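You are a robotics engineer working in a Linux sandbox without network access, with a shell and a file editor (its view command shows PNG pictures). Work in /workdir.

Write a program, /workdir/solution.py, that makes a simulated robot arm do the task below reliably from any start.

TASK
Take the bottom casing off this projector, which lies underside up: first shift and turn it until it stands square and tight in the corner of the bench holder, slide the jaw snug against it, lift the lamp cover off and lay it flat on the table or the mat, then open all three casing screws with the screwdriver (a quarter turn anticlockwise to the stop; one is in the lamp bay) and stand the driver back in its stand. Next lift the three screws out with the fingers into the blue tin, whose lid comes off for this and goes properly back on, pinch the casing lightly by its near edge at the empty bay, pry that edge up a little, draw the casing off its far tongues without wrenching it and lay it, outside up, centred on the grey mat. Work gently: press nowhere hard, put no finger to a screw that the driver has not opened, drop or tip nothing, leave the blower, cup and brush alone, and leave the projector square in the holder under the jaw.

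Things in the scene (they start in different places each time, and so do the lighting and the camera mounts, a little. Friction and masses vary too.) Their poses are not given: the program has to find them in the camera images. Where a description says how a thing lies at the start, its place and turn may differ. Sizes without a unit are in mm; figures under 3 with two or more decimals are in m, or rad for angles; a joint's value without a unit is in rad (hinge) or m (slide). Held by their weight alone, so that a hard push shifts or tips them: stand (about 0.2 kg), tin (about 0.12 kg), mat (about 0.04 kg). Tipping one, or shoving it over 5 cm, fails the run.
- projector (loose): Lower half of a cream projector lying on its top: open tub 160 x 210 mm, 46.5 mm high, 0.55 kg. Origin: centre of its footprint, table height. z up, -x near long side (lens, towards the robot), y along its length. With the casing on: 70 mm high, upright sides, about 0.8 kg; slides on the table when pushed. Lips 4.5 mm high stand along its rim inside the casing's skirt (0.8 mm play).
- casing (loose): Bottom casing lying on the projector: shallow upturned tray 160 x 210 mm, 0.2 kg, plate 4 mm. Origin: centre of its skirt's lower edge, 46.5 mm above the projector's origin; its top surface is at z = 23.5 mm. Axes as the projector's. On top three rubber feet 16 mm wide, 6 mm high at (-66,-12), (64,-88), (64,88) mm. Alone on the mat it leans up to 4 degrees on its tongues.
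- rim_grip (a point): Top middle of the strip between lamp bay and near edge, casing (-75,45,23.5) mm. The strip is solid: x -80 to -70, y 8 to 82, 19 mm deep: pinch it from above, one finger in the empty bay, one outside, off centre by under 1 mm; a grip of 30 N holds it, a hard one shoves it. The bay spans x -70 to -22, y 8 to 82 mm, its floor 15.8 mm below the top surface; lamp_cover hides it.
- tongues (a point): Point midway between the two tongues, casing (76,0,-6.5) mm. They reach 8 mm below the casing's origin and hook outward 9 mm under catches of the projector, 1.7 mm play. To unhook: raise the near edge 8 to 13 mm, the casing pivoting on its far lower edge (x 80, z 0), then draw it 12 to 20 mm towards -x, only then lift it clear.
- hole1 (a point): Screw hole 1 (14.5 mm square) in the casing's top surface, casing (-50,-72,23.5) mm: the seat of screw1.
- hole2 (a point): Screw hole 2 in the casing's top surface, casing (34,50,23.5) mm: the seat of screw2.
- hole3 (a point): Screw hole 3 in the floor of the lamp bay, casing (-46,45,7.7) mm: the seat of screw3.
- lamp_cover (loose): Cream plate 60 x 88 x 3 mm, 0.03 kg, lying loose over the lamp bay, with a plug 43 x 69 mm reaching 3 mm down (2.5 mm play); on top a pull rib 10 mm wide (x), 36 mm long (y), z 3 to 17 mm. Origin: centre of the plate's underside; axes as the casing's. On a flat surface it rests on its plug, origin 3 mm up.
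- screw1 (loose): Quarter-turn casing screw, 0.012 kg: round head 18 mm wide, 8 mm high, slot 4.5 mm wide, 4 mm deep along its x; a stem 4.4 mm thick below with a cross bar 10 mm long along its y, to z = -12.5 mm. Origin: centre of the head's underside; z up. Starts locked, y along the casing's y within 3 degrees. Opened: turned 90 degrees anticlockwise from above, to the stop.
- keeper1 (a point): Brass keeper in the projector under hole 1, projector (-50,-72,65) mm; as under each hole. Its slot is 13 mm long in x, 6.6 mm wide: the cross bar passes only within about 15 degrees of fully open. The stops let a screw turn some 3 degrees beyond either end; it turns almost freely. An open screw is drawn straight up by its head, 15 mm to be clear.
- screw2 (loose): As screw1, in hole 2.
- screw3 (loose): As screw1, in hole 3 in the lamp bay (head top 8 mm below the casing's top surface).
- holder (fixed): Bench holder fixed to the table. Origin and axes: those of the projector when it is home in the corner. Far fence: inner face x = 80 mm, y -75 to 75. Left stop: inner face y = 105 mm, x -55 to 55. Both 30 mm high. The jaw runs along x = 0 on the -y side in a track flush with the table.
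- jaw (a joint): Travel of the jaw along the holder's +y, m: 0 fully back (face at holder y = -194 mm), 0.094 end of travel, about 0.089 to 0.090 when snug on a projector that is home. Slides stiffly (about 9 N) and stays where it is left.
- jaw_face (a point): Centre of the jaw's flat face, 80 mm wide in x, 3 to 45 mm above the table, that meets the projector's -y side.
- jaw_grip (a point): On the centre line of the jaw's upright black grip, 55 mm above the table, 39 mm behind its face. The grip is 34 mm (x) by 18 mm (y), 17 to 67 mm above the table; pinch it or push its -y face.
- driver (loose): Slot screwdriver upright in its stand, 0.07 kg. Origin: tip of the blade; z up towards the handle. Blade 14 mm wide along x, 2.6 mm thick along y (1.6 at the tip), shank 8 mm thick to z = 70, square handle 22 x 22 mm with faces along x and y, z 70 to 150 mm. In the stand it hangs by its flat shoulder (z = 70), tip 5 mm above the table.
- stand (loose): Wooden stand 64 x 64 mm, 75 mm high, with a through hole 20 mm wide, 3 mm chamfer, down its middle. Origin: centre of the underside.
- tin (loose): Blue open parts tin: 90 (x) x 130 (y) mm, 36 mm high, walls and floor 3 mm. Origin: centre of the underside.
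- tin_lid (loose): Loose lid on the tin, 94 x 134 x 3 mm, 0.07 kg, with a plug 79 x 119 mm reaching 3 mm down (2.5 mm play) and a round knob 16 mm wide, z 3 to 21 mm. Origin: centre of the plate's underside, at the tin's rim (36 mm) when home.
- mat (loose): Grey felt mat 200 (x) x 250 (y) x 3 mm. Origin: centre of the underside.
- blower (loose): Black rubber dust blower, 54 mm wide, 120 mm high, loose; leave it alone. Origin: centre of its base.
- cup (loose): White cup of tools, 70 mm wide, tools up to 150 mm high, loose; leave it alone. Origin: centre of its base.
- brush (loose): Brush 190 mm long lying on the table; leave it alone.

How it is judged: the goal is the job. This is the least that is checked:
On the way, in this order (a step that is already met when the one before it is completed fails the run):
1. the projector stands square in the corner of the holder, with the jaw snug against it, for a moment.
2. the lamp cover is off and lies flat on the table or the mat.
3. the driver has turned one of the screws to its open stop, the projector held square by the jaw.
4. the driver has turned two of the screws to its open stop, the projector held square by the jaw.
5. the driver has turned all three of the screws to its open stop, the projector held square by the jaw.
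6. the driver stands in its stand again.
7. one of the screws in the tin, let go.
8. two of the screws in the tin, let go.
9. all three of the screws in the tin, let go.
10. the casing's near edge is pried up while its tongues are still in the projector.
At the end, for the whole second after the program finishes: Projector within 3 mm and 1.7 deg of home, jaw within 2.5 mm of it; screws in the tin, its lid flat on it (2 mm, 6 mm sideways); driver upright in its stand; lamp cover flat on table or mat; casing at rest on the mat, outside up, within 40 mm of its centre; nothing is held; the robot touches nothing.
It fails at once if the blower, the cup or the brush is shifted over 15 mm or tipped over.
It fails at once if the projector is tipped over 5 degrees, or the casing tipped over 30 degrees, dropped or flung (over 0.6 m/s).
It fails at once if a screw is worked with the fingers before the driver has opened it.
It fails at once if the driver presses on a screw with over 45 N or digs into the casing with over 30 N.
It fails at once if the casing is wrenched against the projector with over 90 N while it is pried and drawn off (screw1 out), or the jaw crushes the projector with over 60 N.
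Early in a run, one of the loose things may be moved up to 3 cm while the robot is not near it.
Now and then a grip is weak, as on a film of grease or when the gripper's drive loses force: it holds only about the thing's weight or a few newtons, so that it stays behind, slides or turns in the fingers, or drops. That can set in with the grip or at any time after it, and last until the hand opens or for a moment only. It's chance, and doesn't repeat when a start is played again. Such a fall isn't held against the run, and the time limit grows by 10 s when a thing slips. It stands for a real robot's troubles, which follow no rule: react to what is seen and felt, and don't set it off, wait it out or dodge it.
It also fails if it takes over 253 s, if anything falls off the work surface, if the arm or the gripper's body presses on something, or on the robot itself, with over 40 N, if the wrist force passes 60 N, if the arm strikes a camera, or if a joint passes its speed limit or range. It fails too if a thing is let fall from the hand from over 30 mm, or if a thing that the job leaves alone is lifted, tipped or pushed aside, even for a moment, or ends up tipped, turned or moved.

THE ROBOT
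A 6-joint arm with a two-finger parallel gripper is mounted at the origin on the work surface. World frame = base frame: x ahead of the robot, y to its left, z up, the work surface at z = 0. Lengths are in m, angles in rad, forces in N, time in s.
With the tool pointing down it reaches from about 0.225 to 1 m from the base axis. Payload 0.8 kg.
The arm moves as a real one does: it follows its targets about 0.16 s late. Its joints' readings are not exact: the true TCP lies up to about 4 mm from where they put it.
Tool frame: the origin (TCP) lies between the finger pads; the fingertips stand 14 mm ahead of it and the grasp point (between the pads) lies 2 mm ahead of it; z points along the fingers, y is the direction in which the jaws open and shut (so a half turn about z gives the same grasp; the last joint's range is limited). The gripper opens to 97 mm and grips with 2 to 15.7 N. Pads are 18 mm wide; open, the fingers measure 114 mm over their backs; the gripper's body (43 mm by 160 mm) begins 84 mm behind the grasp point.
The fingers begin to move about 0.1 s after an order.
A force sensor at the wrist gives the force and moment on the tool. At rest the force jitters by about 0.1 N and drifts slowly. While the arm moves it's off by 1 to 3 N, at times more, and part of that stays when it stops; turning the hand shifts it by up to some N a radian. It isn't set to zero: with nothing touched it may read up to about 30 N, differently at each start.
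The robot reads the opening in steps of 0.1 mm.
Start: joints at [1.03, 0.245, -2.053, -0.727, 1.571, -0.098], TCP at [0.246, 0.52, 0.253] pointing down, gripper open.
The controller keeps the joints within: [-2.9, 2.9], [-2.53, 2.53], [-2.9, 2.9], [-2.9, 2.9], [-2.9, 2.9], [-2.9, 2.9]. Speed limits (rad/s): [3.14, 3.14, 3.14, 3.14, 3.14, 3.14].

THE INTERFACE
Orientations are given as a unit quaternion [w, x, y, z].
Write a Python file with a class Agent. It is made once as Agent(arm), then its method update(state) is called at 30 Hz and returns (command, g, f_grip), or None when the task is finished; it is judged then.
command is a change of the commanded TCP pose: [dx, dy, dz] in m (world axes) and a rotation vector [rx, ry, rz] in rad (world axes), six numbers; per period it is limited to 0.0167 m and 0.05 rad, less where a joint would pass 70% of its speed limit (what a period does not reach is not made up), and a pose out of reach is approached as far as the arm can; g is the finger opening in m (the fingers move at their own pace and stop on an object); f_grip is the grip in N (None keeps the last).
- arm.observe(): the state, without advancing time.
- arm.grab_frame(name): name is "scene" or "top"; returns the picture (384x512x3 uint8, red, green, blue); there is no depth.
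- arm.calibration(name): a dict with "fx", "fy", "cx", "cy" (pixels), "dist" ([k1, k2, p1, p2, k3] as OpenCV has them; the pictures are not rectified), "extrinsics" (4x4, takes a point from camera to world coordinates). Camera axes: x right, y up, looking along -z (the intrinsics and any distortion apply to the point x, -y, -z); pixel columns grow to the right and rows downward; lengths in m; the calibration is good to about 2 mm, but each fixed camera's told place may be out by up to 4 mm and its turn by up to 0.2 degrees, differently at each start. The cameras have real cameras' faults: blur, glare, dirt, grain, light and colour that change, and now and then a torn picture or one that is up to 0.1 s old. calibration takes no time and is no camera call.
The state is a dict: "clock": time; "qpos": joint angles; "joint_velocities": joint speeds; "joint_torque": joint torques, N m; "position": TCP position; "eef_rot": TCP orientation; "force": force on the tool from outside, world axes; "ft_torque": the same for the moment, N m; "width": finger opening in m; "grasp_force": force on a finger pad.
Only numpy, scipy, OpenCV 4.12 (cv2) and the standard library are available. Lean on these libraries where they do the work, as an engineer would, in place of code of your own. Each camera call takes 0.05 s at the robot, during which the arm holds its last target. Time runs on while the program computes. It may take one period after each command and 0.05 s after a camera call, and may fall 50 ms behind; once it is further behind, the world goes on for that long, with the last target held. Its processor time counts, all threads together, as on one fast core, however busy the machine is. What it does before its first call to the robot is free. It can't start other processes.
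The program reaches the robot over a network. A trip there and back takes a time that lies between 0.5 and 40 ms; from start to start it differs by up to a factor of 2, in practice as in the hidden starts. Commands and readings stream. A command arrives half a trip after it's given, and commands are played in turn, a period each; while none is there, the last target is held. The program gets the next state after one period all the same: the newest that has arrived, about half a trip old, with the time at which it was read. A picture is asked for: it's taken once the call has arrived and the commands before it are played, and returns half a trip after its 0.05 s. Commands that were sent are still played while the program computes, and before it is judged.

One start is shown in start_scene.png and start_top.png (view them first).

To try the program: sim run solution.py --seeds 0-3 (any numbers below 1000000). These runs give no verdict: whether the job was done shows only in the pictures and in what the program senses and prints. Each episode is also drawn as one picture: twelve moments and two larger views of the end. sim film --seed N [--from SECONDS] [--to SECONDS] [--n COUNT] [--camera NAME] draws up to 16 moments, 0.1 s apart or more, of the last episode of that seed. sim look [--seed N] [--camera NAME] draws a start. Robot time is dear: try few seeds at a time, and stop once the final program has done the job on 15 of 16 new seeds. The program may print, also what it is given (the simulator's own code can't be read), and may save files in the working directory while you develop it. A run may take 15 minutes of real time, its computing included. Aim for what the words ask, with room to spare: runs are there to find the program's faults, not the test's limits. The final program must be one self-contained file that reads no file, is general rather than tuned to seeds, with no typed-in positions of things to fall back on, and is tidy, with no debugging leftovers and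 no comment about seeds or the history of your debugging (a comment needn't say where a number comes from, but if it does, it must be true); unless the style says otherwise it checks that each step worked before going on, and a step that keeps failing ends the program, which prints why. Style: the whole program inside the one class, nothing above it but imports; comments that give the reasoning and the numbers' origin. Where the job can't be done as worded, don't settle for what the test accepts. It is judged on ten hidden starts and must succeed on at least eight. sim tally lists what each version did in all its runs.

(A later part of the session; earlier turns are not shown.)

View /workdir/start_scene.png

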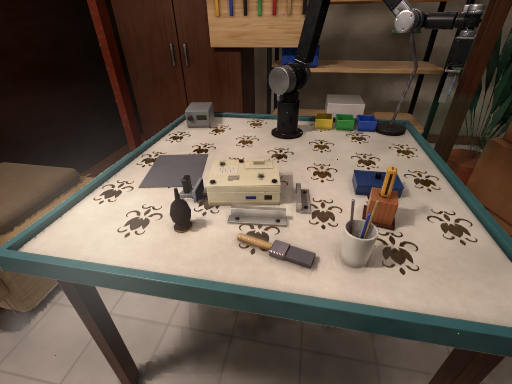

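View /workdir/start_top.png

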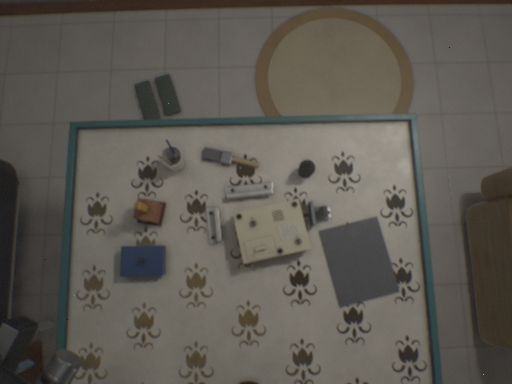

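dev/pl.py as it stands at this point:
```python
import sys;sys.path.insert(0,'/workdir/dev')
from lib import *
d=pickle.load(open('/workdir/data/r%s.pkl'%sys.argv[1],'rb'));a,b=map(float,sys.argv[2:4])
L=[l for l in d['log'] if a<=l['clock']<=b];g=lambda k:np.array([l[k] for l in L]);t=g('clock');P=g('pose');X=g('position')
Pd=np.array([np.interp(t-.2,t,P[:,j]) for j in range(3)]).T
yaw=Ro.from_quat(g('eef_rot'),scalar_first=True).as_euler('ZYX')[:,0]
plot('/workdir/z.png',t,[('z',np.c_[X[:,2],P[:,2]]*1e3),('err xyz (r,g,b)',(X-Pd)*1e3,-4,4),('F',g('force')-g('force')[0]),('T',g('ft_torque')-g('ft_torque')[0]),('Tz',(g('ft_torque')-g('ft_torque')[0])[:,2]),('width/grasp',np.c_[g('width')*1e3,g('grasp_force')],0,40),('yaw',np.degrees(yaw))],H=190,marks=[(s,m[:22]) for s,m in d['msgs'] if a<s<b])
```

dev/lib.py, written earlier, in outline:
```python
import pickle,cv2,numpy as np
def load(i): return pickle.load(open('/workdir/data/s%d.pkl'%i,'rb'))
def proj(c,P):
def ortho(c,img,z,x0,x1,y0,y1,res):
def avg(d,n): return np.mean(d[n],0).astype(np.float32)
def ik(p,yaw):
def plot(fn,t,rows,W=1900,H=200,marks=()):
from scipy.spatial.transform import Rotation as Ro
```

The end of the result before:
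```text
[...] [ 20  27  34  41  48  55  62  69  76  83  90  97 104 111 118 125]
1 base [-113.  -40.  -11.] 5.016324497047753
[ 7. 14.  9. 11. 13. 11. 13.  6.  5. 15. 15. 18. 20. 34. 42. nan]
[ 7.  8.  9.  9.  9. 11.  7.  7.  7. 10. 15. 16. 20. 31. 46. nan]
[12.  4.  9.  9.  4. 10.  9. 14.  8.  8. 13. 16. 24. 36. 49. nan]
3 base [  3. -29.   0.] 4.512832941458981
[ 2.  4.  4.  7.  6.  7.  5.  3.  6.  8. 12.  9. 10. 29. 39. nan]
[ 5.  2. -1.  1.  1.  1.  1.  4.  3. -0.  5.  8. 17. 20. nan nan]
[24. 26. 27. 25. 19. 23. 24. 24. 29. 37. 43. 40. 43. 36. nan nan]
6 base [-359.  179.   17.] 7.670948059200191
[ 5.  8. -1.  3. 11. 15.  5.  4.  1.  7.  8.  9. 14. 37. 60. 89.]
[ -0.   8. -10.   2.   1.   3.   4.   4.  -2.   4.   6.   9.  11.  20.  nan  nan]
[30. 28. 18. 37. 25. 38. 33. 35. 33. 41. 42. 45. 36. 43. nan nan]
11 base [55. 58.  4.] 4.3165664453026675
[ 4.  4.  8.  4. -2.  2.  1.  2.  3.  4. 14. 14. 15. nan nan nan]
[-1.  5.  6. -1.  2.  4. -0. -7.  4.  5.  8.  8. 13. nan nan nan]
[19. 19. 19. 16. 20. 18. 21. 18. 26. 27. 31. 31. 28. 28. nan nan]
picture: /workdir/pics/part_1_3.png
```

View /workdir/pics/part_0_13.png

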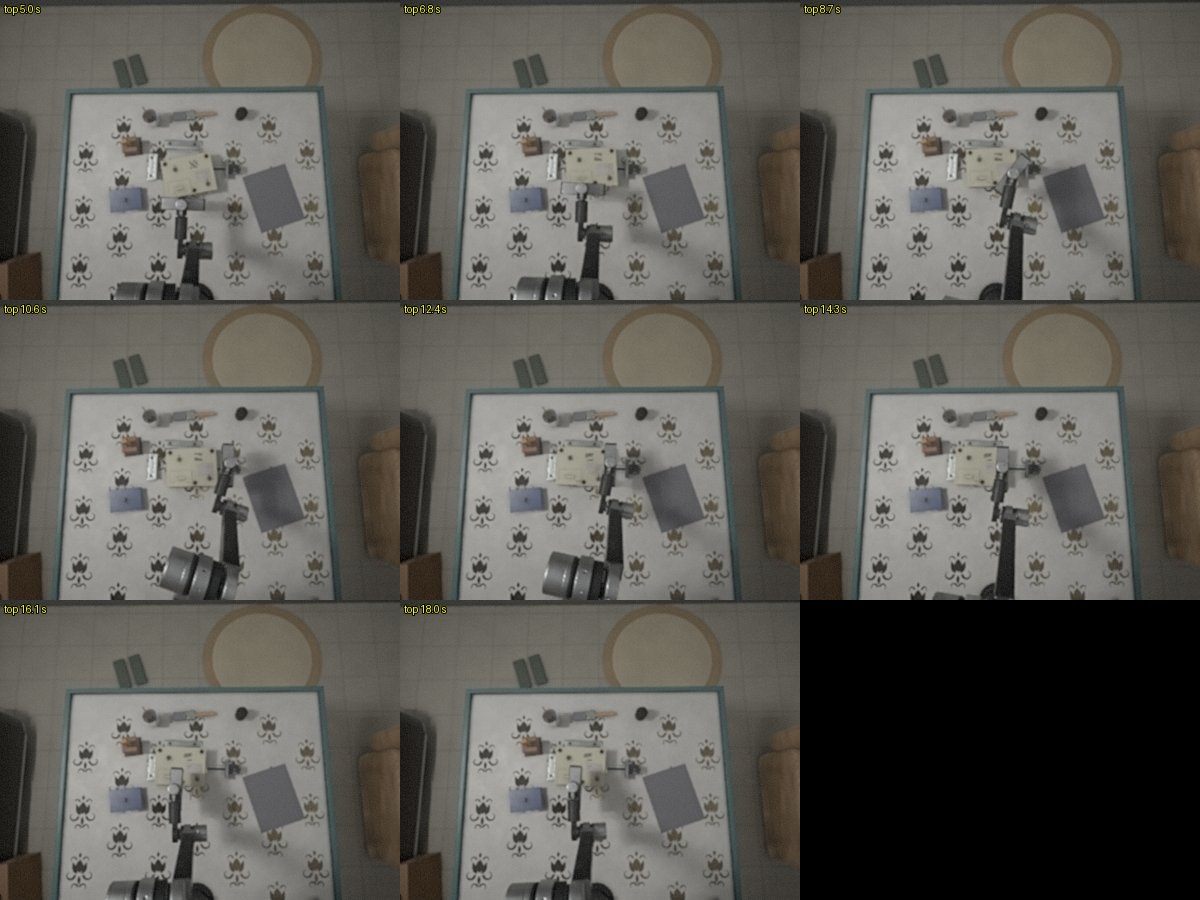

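```bash
cd /workdir; python3 dev/pl.py 11 114 121; cp z.png z1.png;python3 dev/pl.py 6 113 126; python3 -c "
import cv2;a=cv2.imread('z1.png');b=cv2.imread('z.png');import numpy as np
cv2.imwrite('z.png',np.vstack([a[:190*4],a[190*5:190*6],b[:190*4]]))"
```

View /workdir/z.png

View /workdir/pics/part_1_3.png

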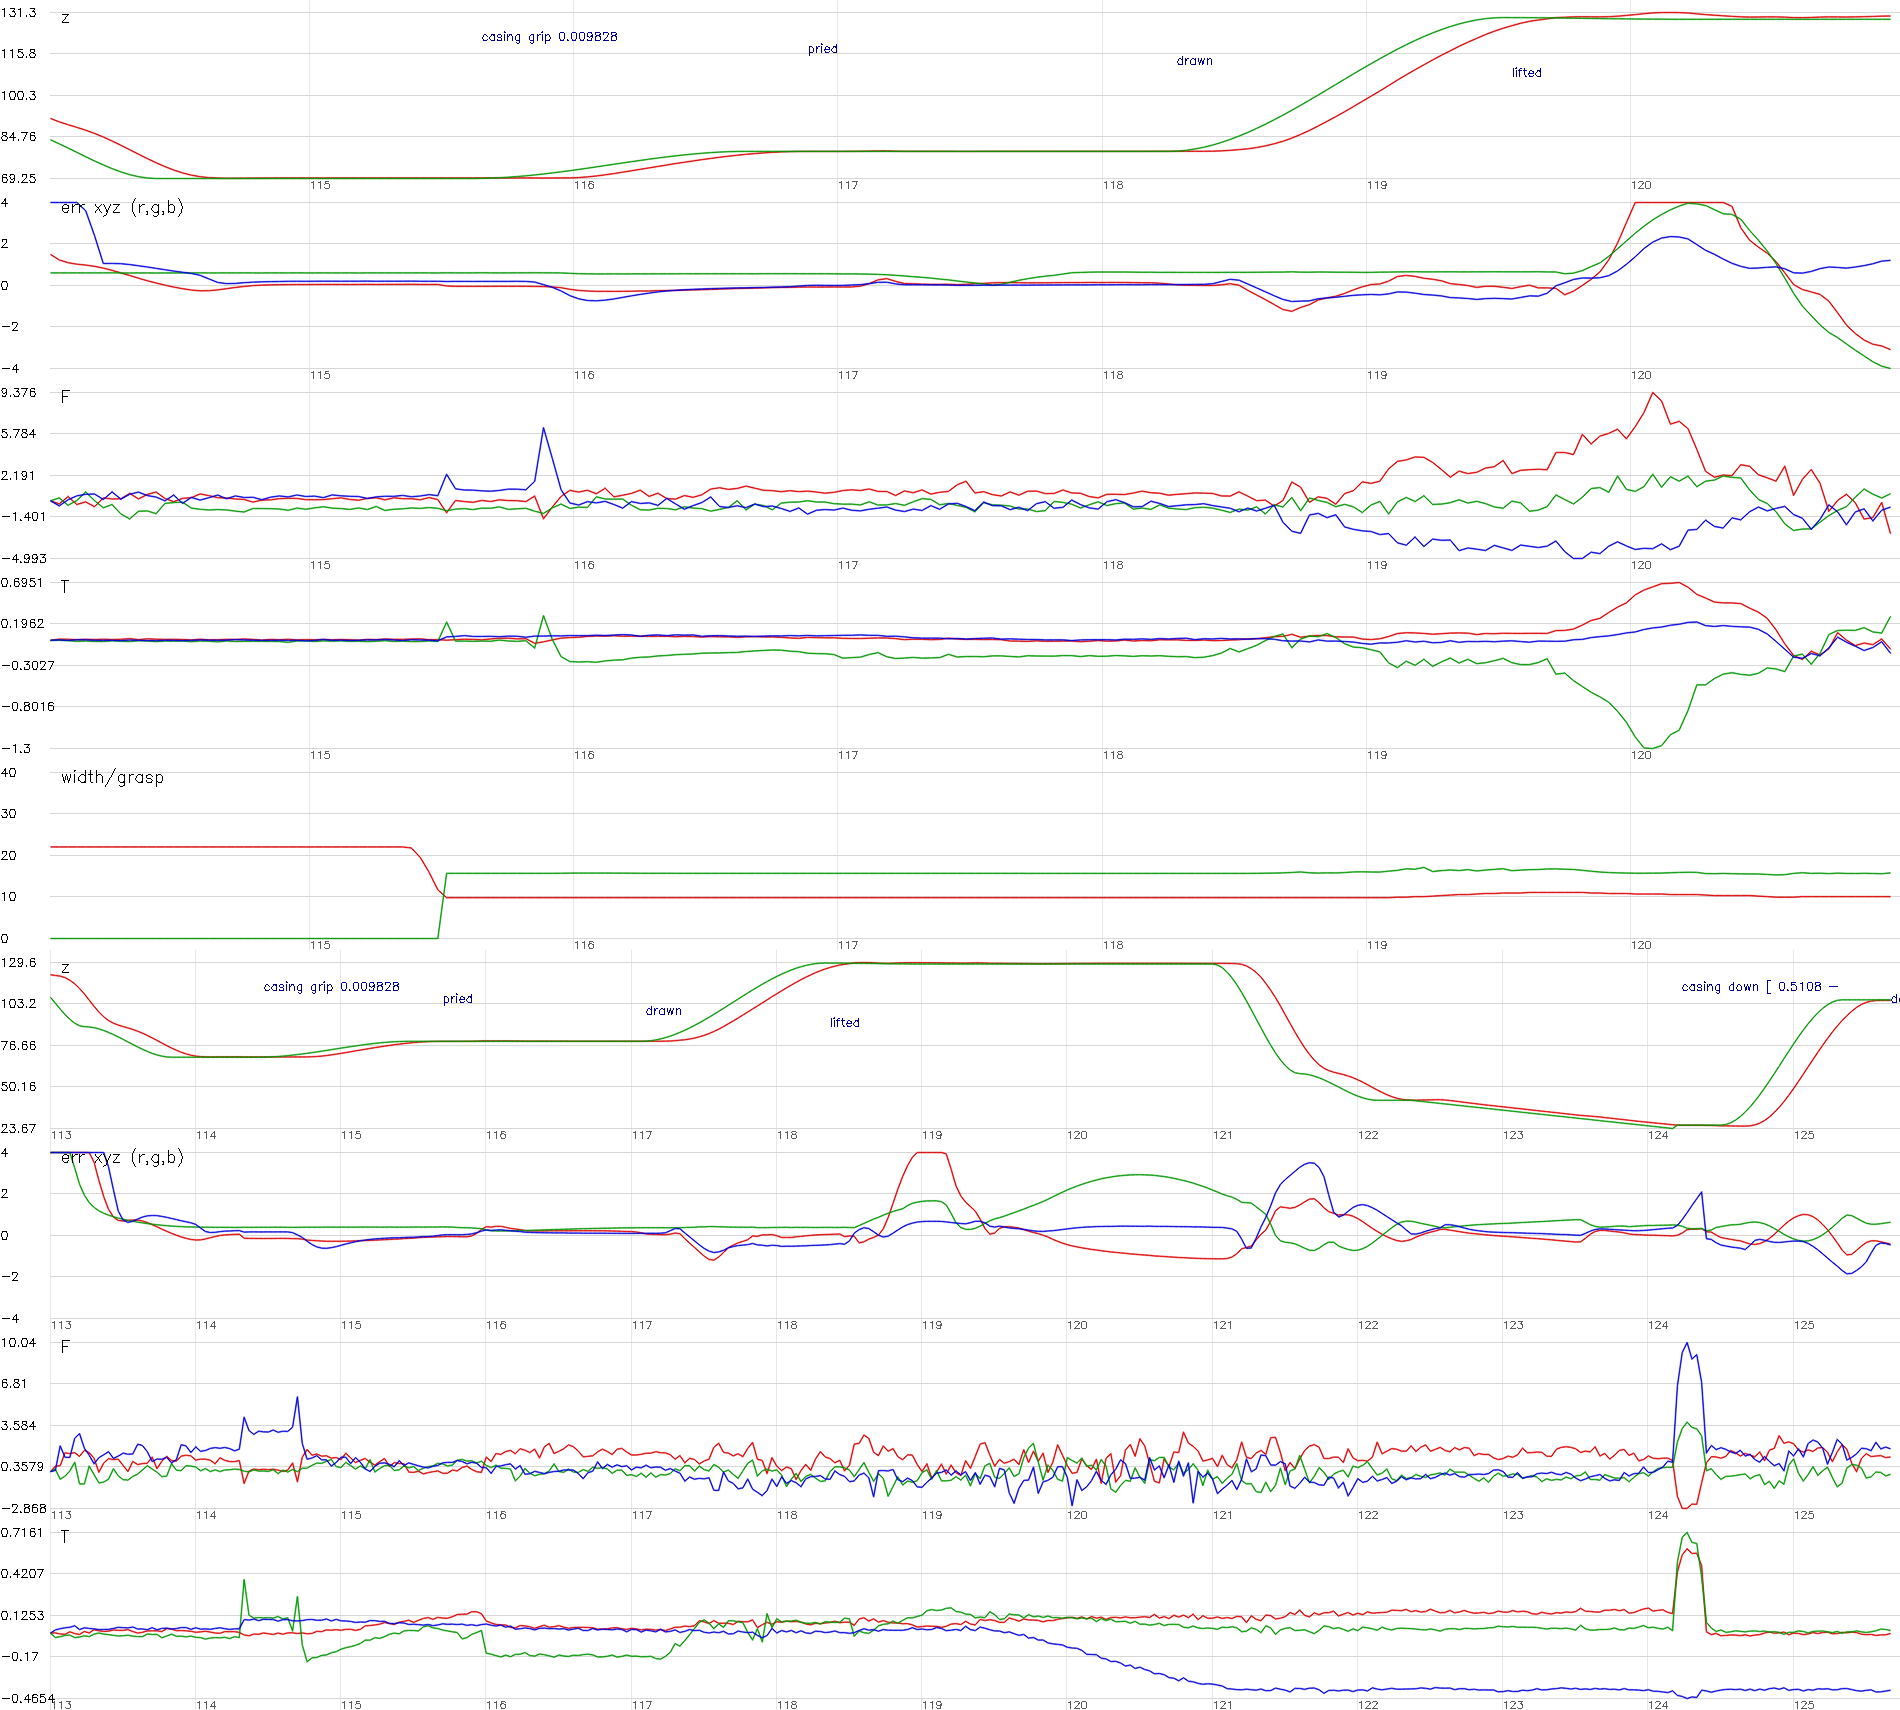

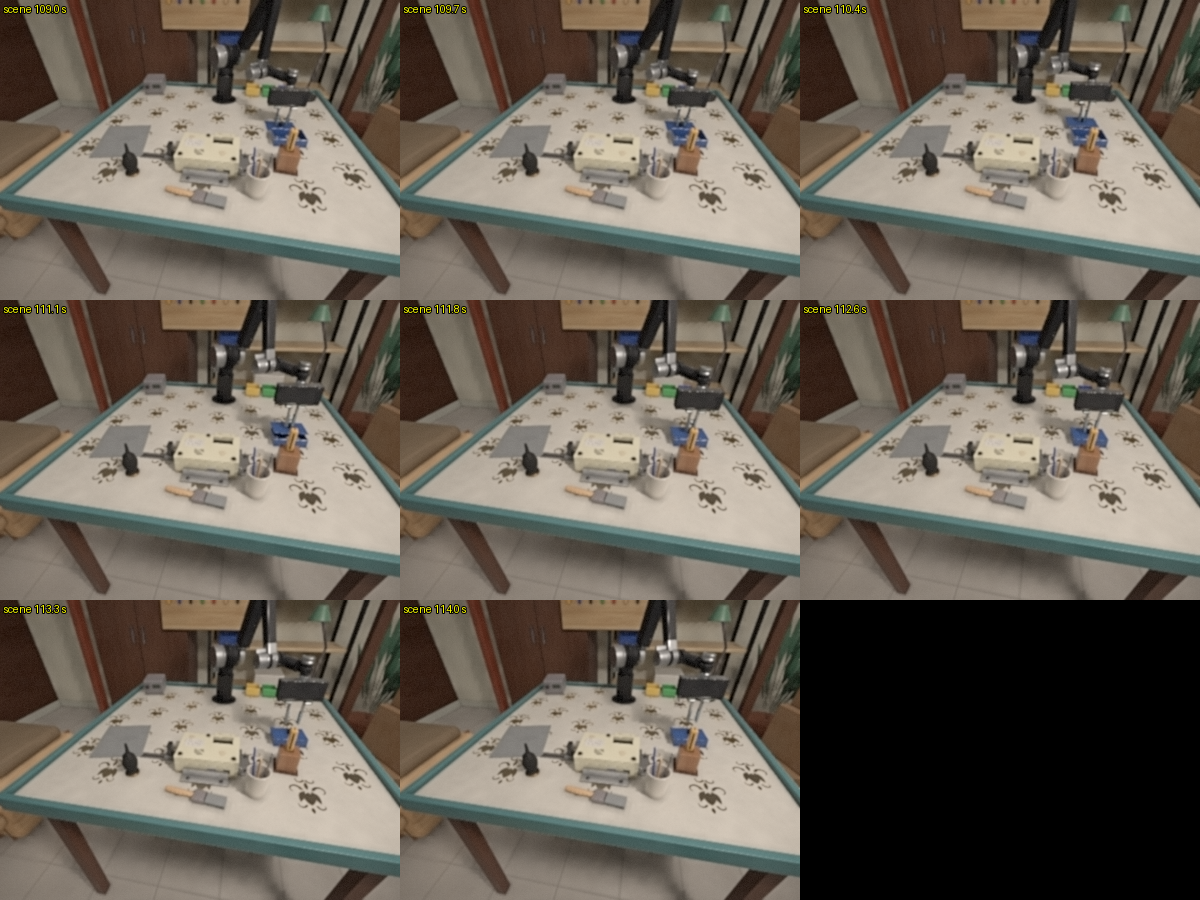

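```bash
cd /workdir; sim film --seed 11 --from 116.6 --to 120.6 --n 6 --camera scene; sim film --seed 11 --from 116.6 --to 120.6 --n 2 --camera top;  sim film --seed 6 --from 125 --to 127 --n 1 --camera top; python3 -c "
import cv2,glob
for f in sorted(glob.glob('pics/part*')):print(f,cv2.imread(f).shape)"
```

```text
picture: /workdir/pics/part_2_11.png
picture: /workdir/pics/part_3_11.png
picture: /workdir/pics/part_4_6.png
pics/part_0_13.png (900, 1200, 3)
pics/part_1_3.png (900, 1200, 3)
pics/part_2_11.png (600, 1200, 3)
pics/part_3_11.png (450, 1200, 3)
pics/part_4_6.png (450, 1200, 3)
```

```bash
cd /workdir; python3 -c "
import cv2,numpy as np
a=cv2.imread('pics/part_2_11.png');T=[cv2.resize(a[r*300+90:r*300+200,c*400+130:c*400+290],None,fx=4,fy=4,interpolation=cv2.INTER_CUBIC) for r in(0,1) for c in range(3)]
b=cv2.imread('pics/part_3_11.png');c=cv2.imread('pics/part_4_6.png')
U=[cv2.resize(x[175:325,o+220:o+380],None,fx=4,fy=4,interpolation=cv2.INTER_CUBIC) for x,o in((b,0),(b,600),(c,0))]
cv2.imwrite('z.png',np.vstack([np.hstack(T[:3]),np.hstack(T[3:]),np.hstack(U)]))"
```

View /workdir/z.png

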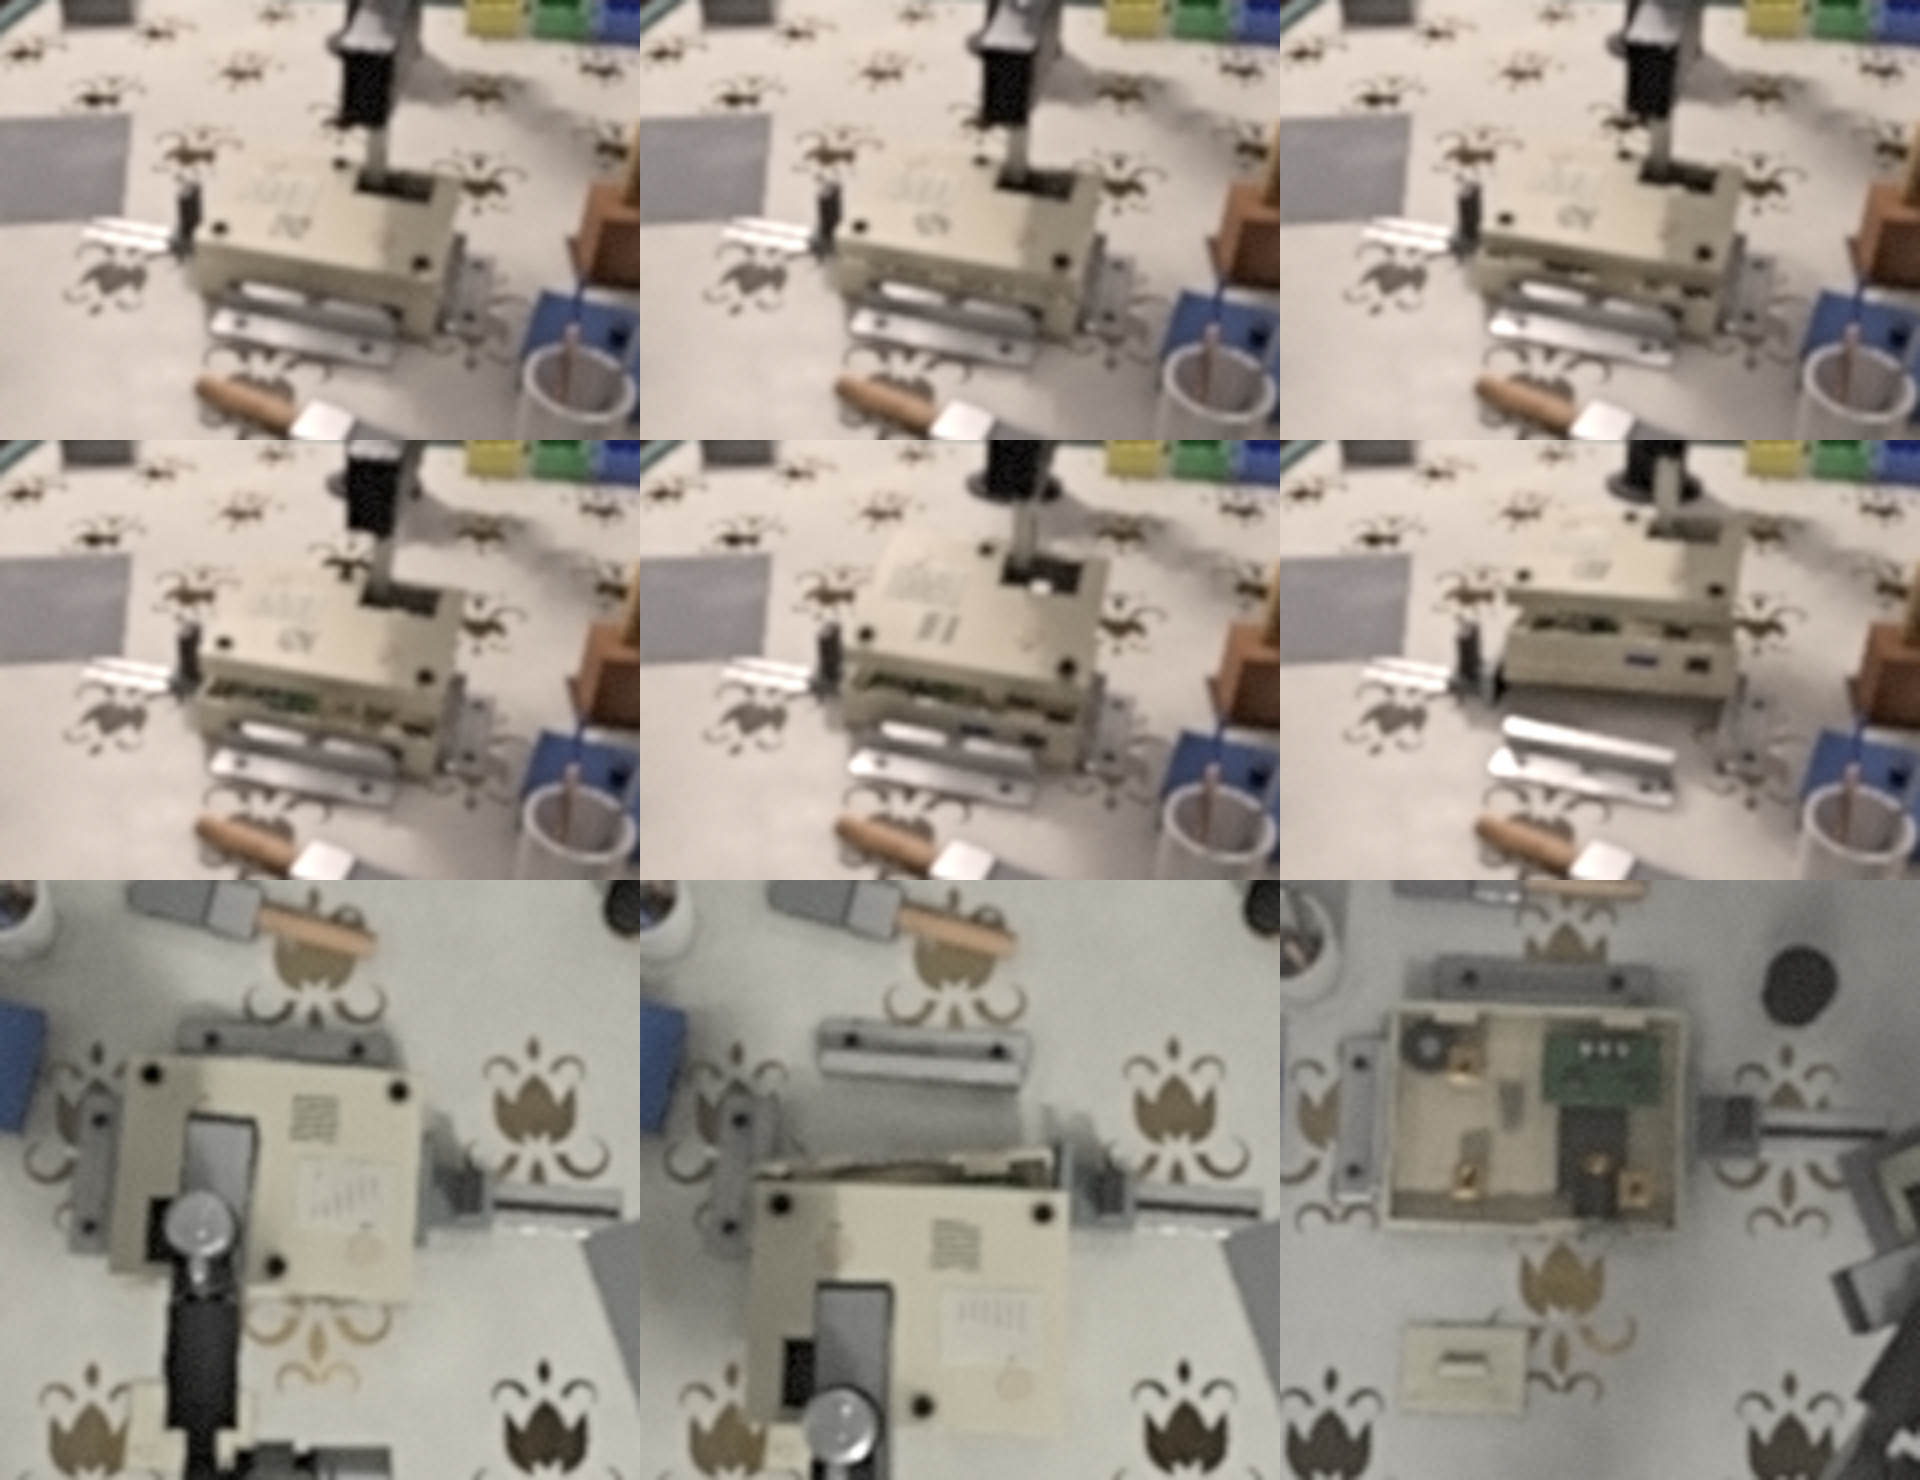

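```bash
cd /workdir; cp solution.py dev/v_a.py; python3 - <<'E'
import sys;sys.path.insert(0,'dev')
from lib import *
T=[]
for i in range(16):
    d=load(i);o=ortho(d['cal']['top'],avg(d,'top'),0,0.1,1.0,-0.7,0.7,0.001);T.append(o/np.median(o,axis=(0,1))*150)
o=np.min(T,0).clip(0,255).astype(np.uint8)[:,:,::-1].copy()
for x in np.arange(.1,1,.1):cv2.line(o,(0,int((1-x)*1000)),(1400,int((1-x)*1000)),(0,255,255));cv2.putText(o,'%.1f'%x,(0,int((1-x)*1000)),0,.5,(0,255,255))
for y in np.arange(-.6,.7,.1):cv2.line(o,(int((.7-y)*1000),0),(int((.7-y)*1000),900),(0,255,255));cv2.putText(o,'%.1f'%y,(int((.7-y)*1000),12),0,.5,(0,255,255))
cv2.imwrite('z.png',o)
E
```

View /workdir/z.png

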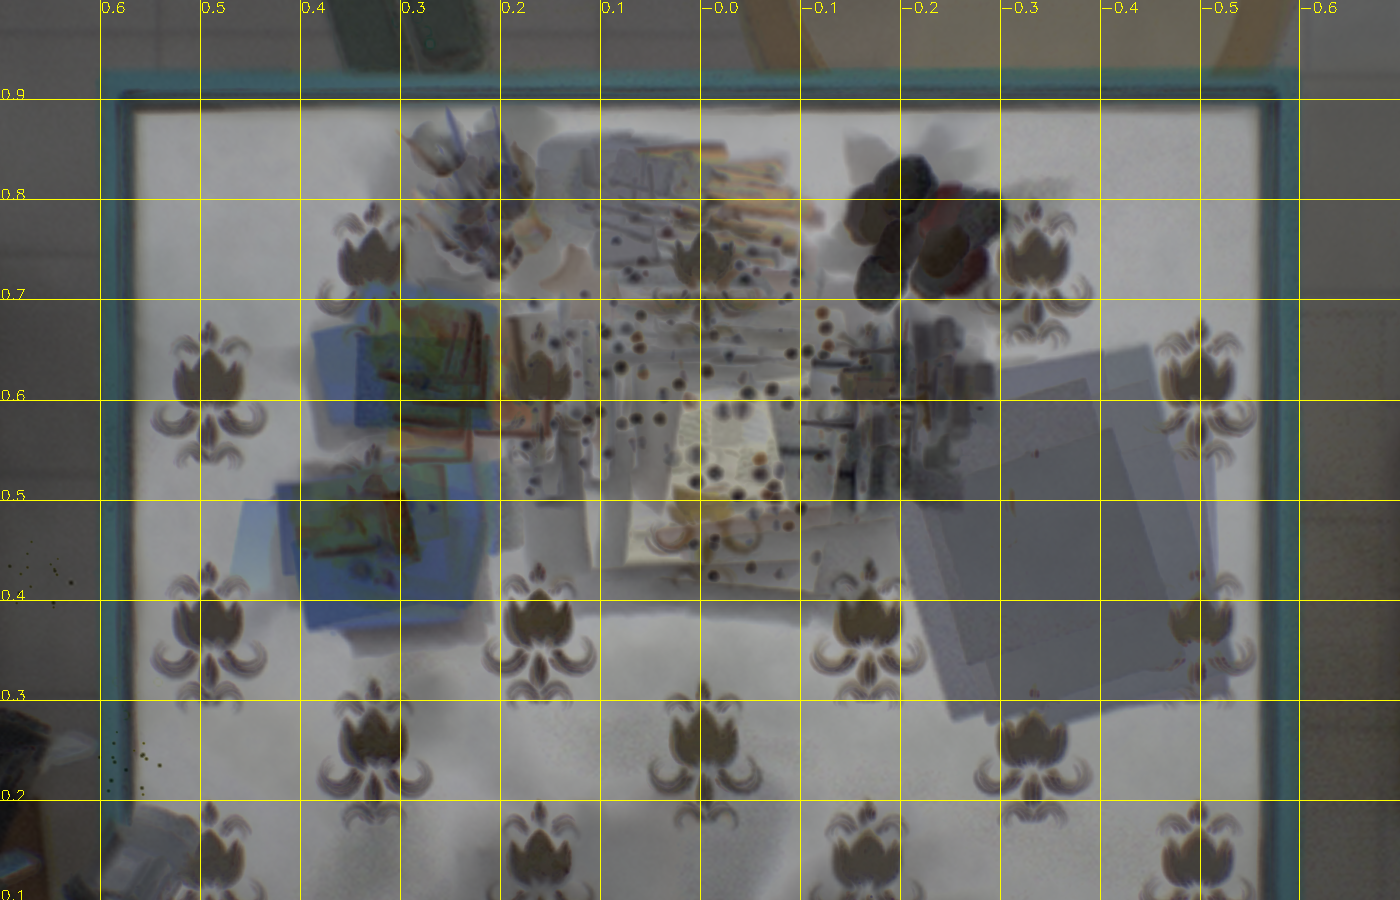

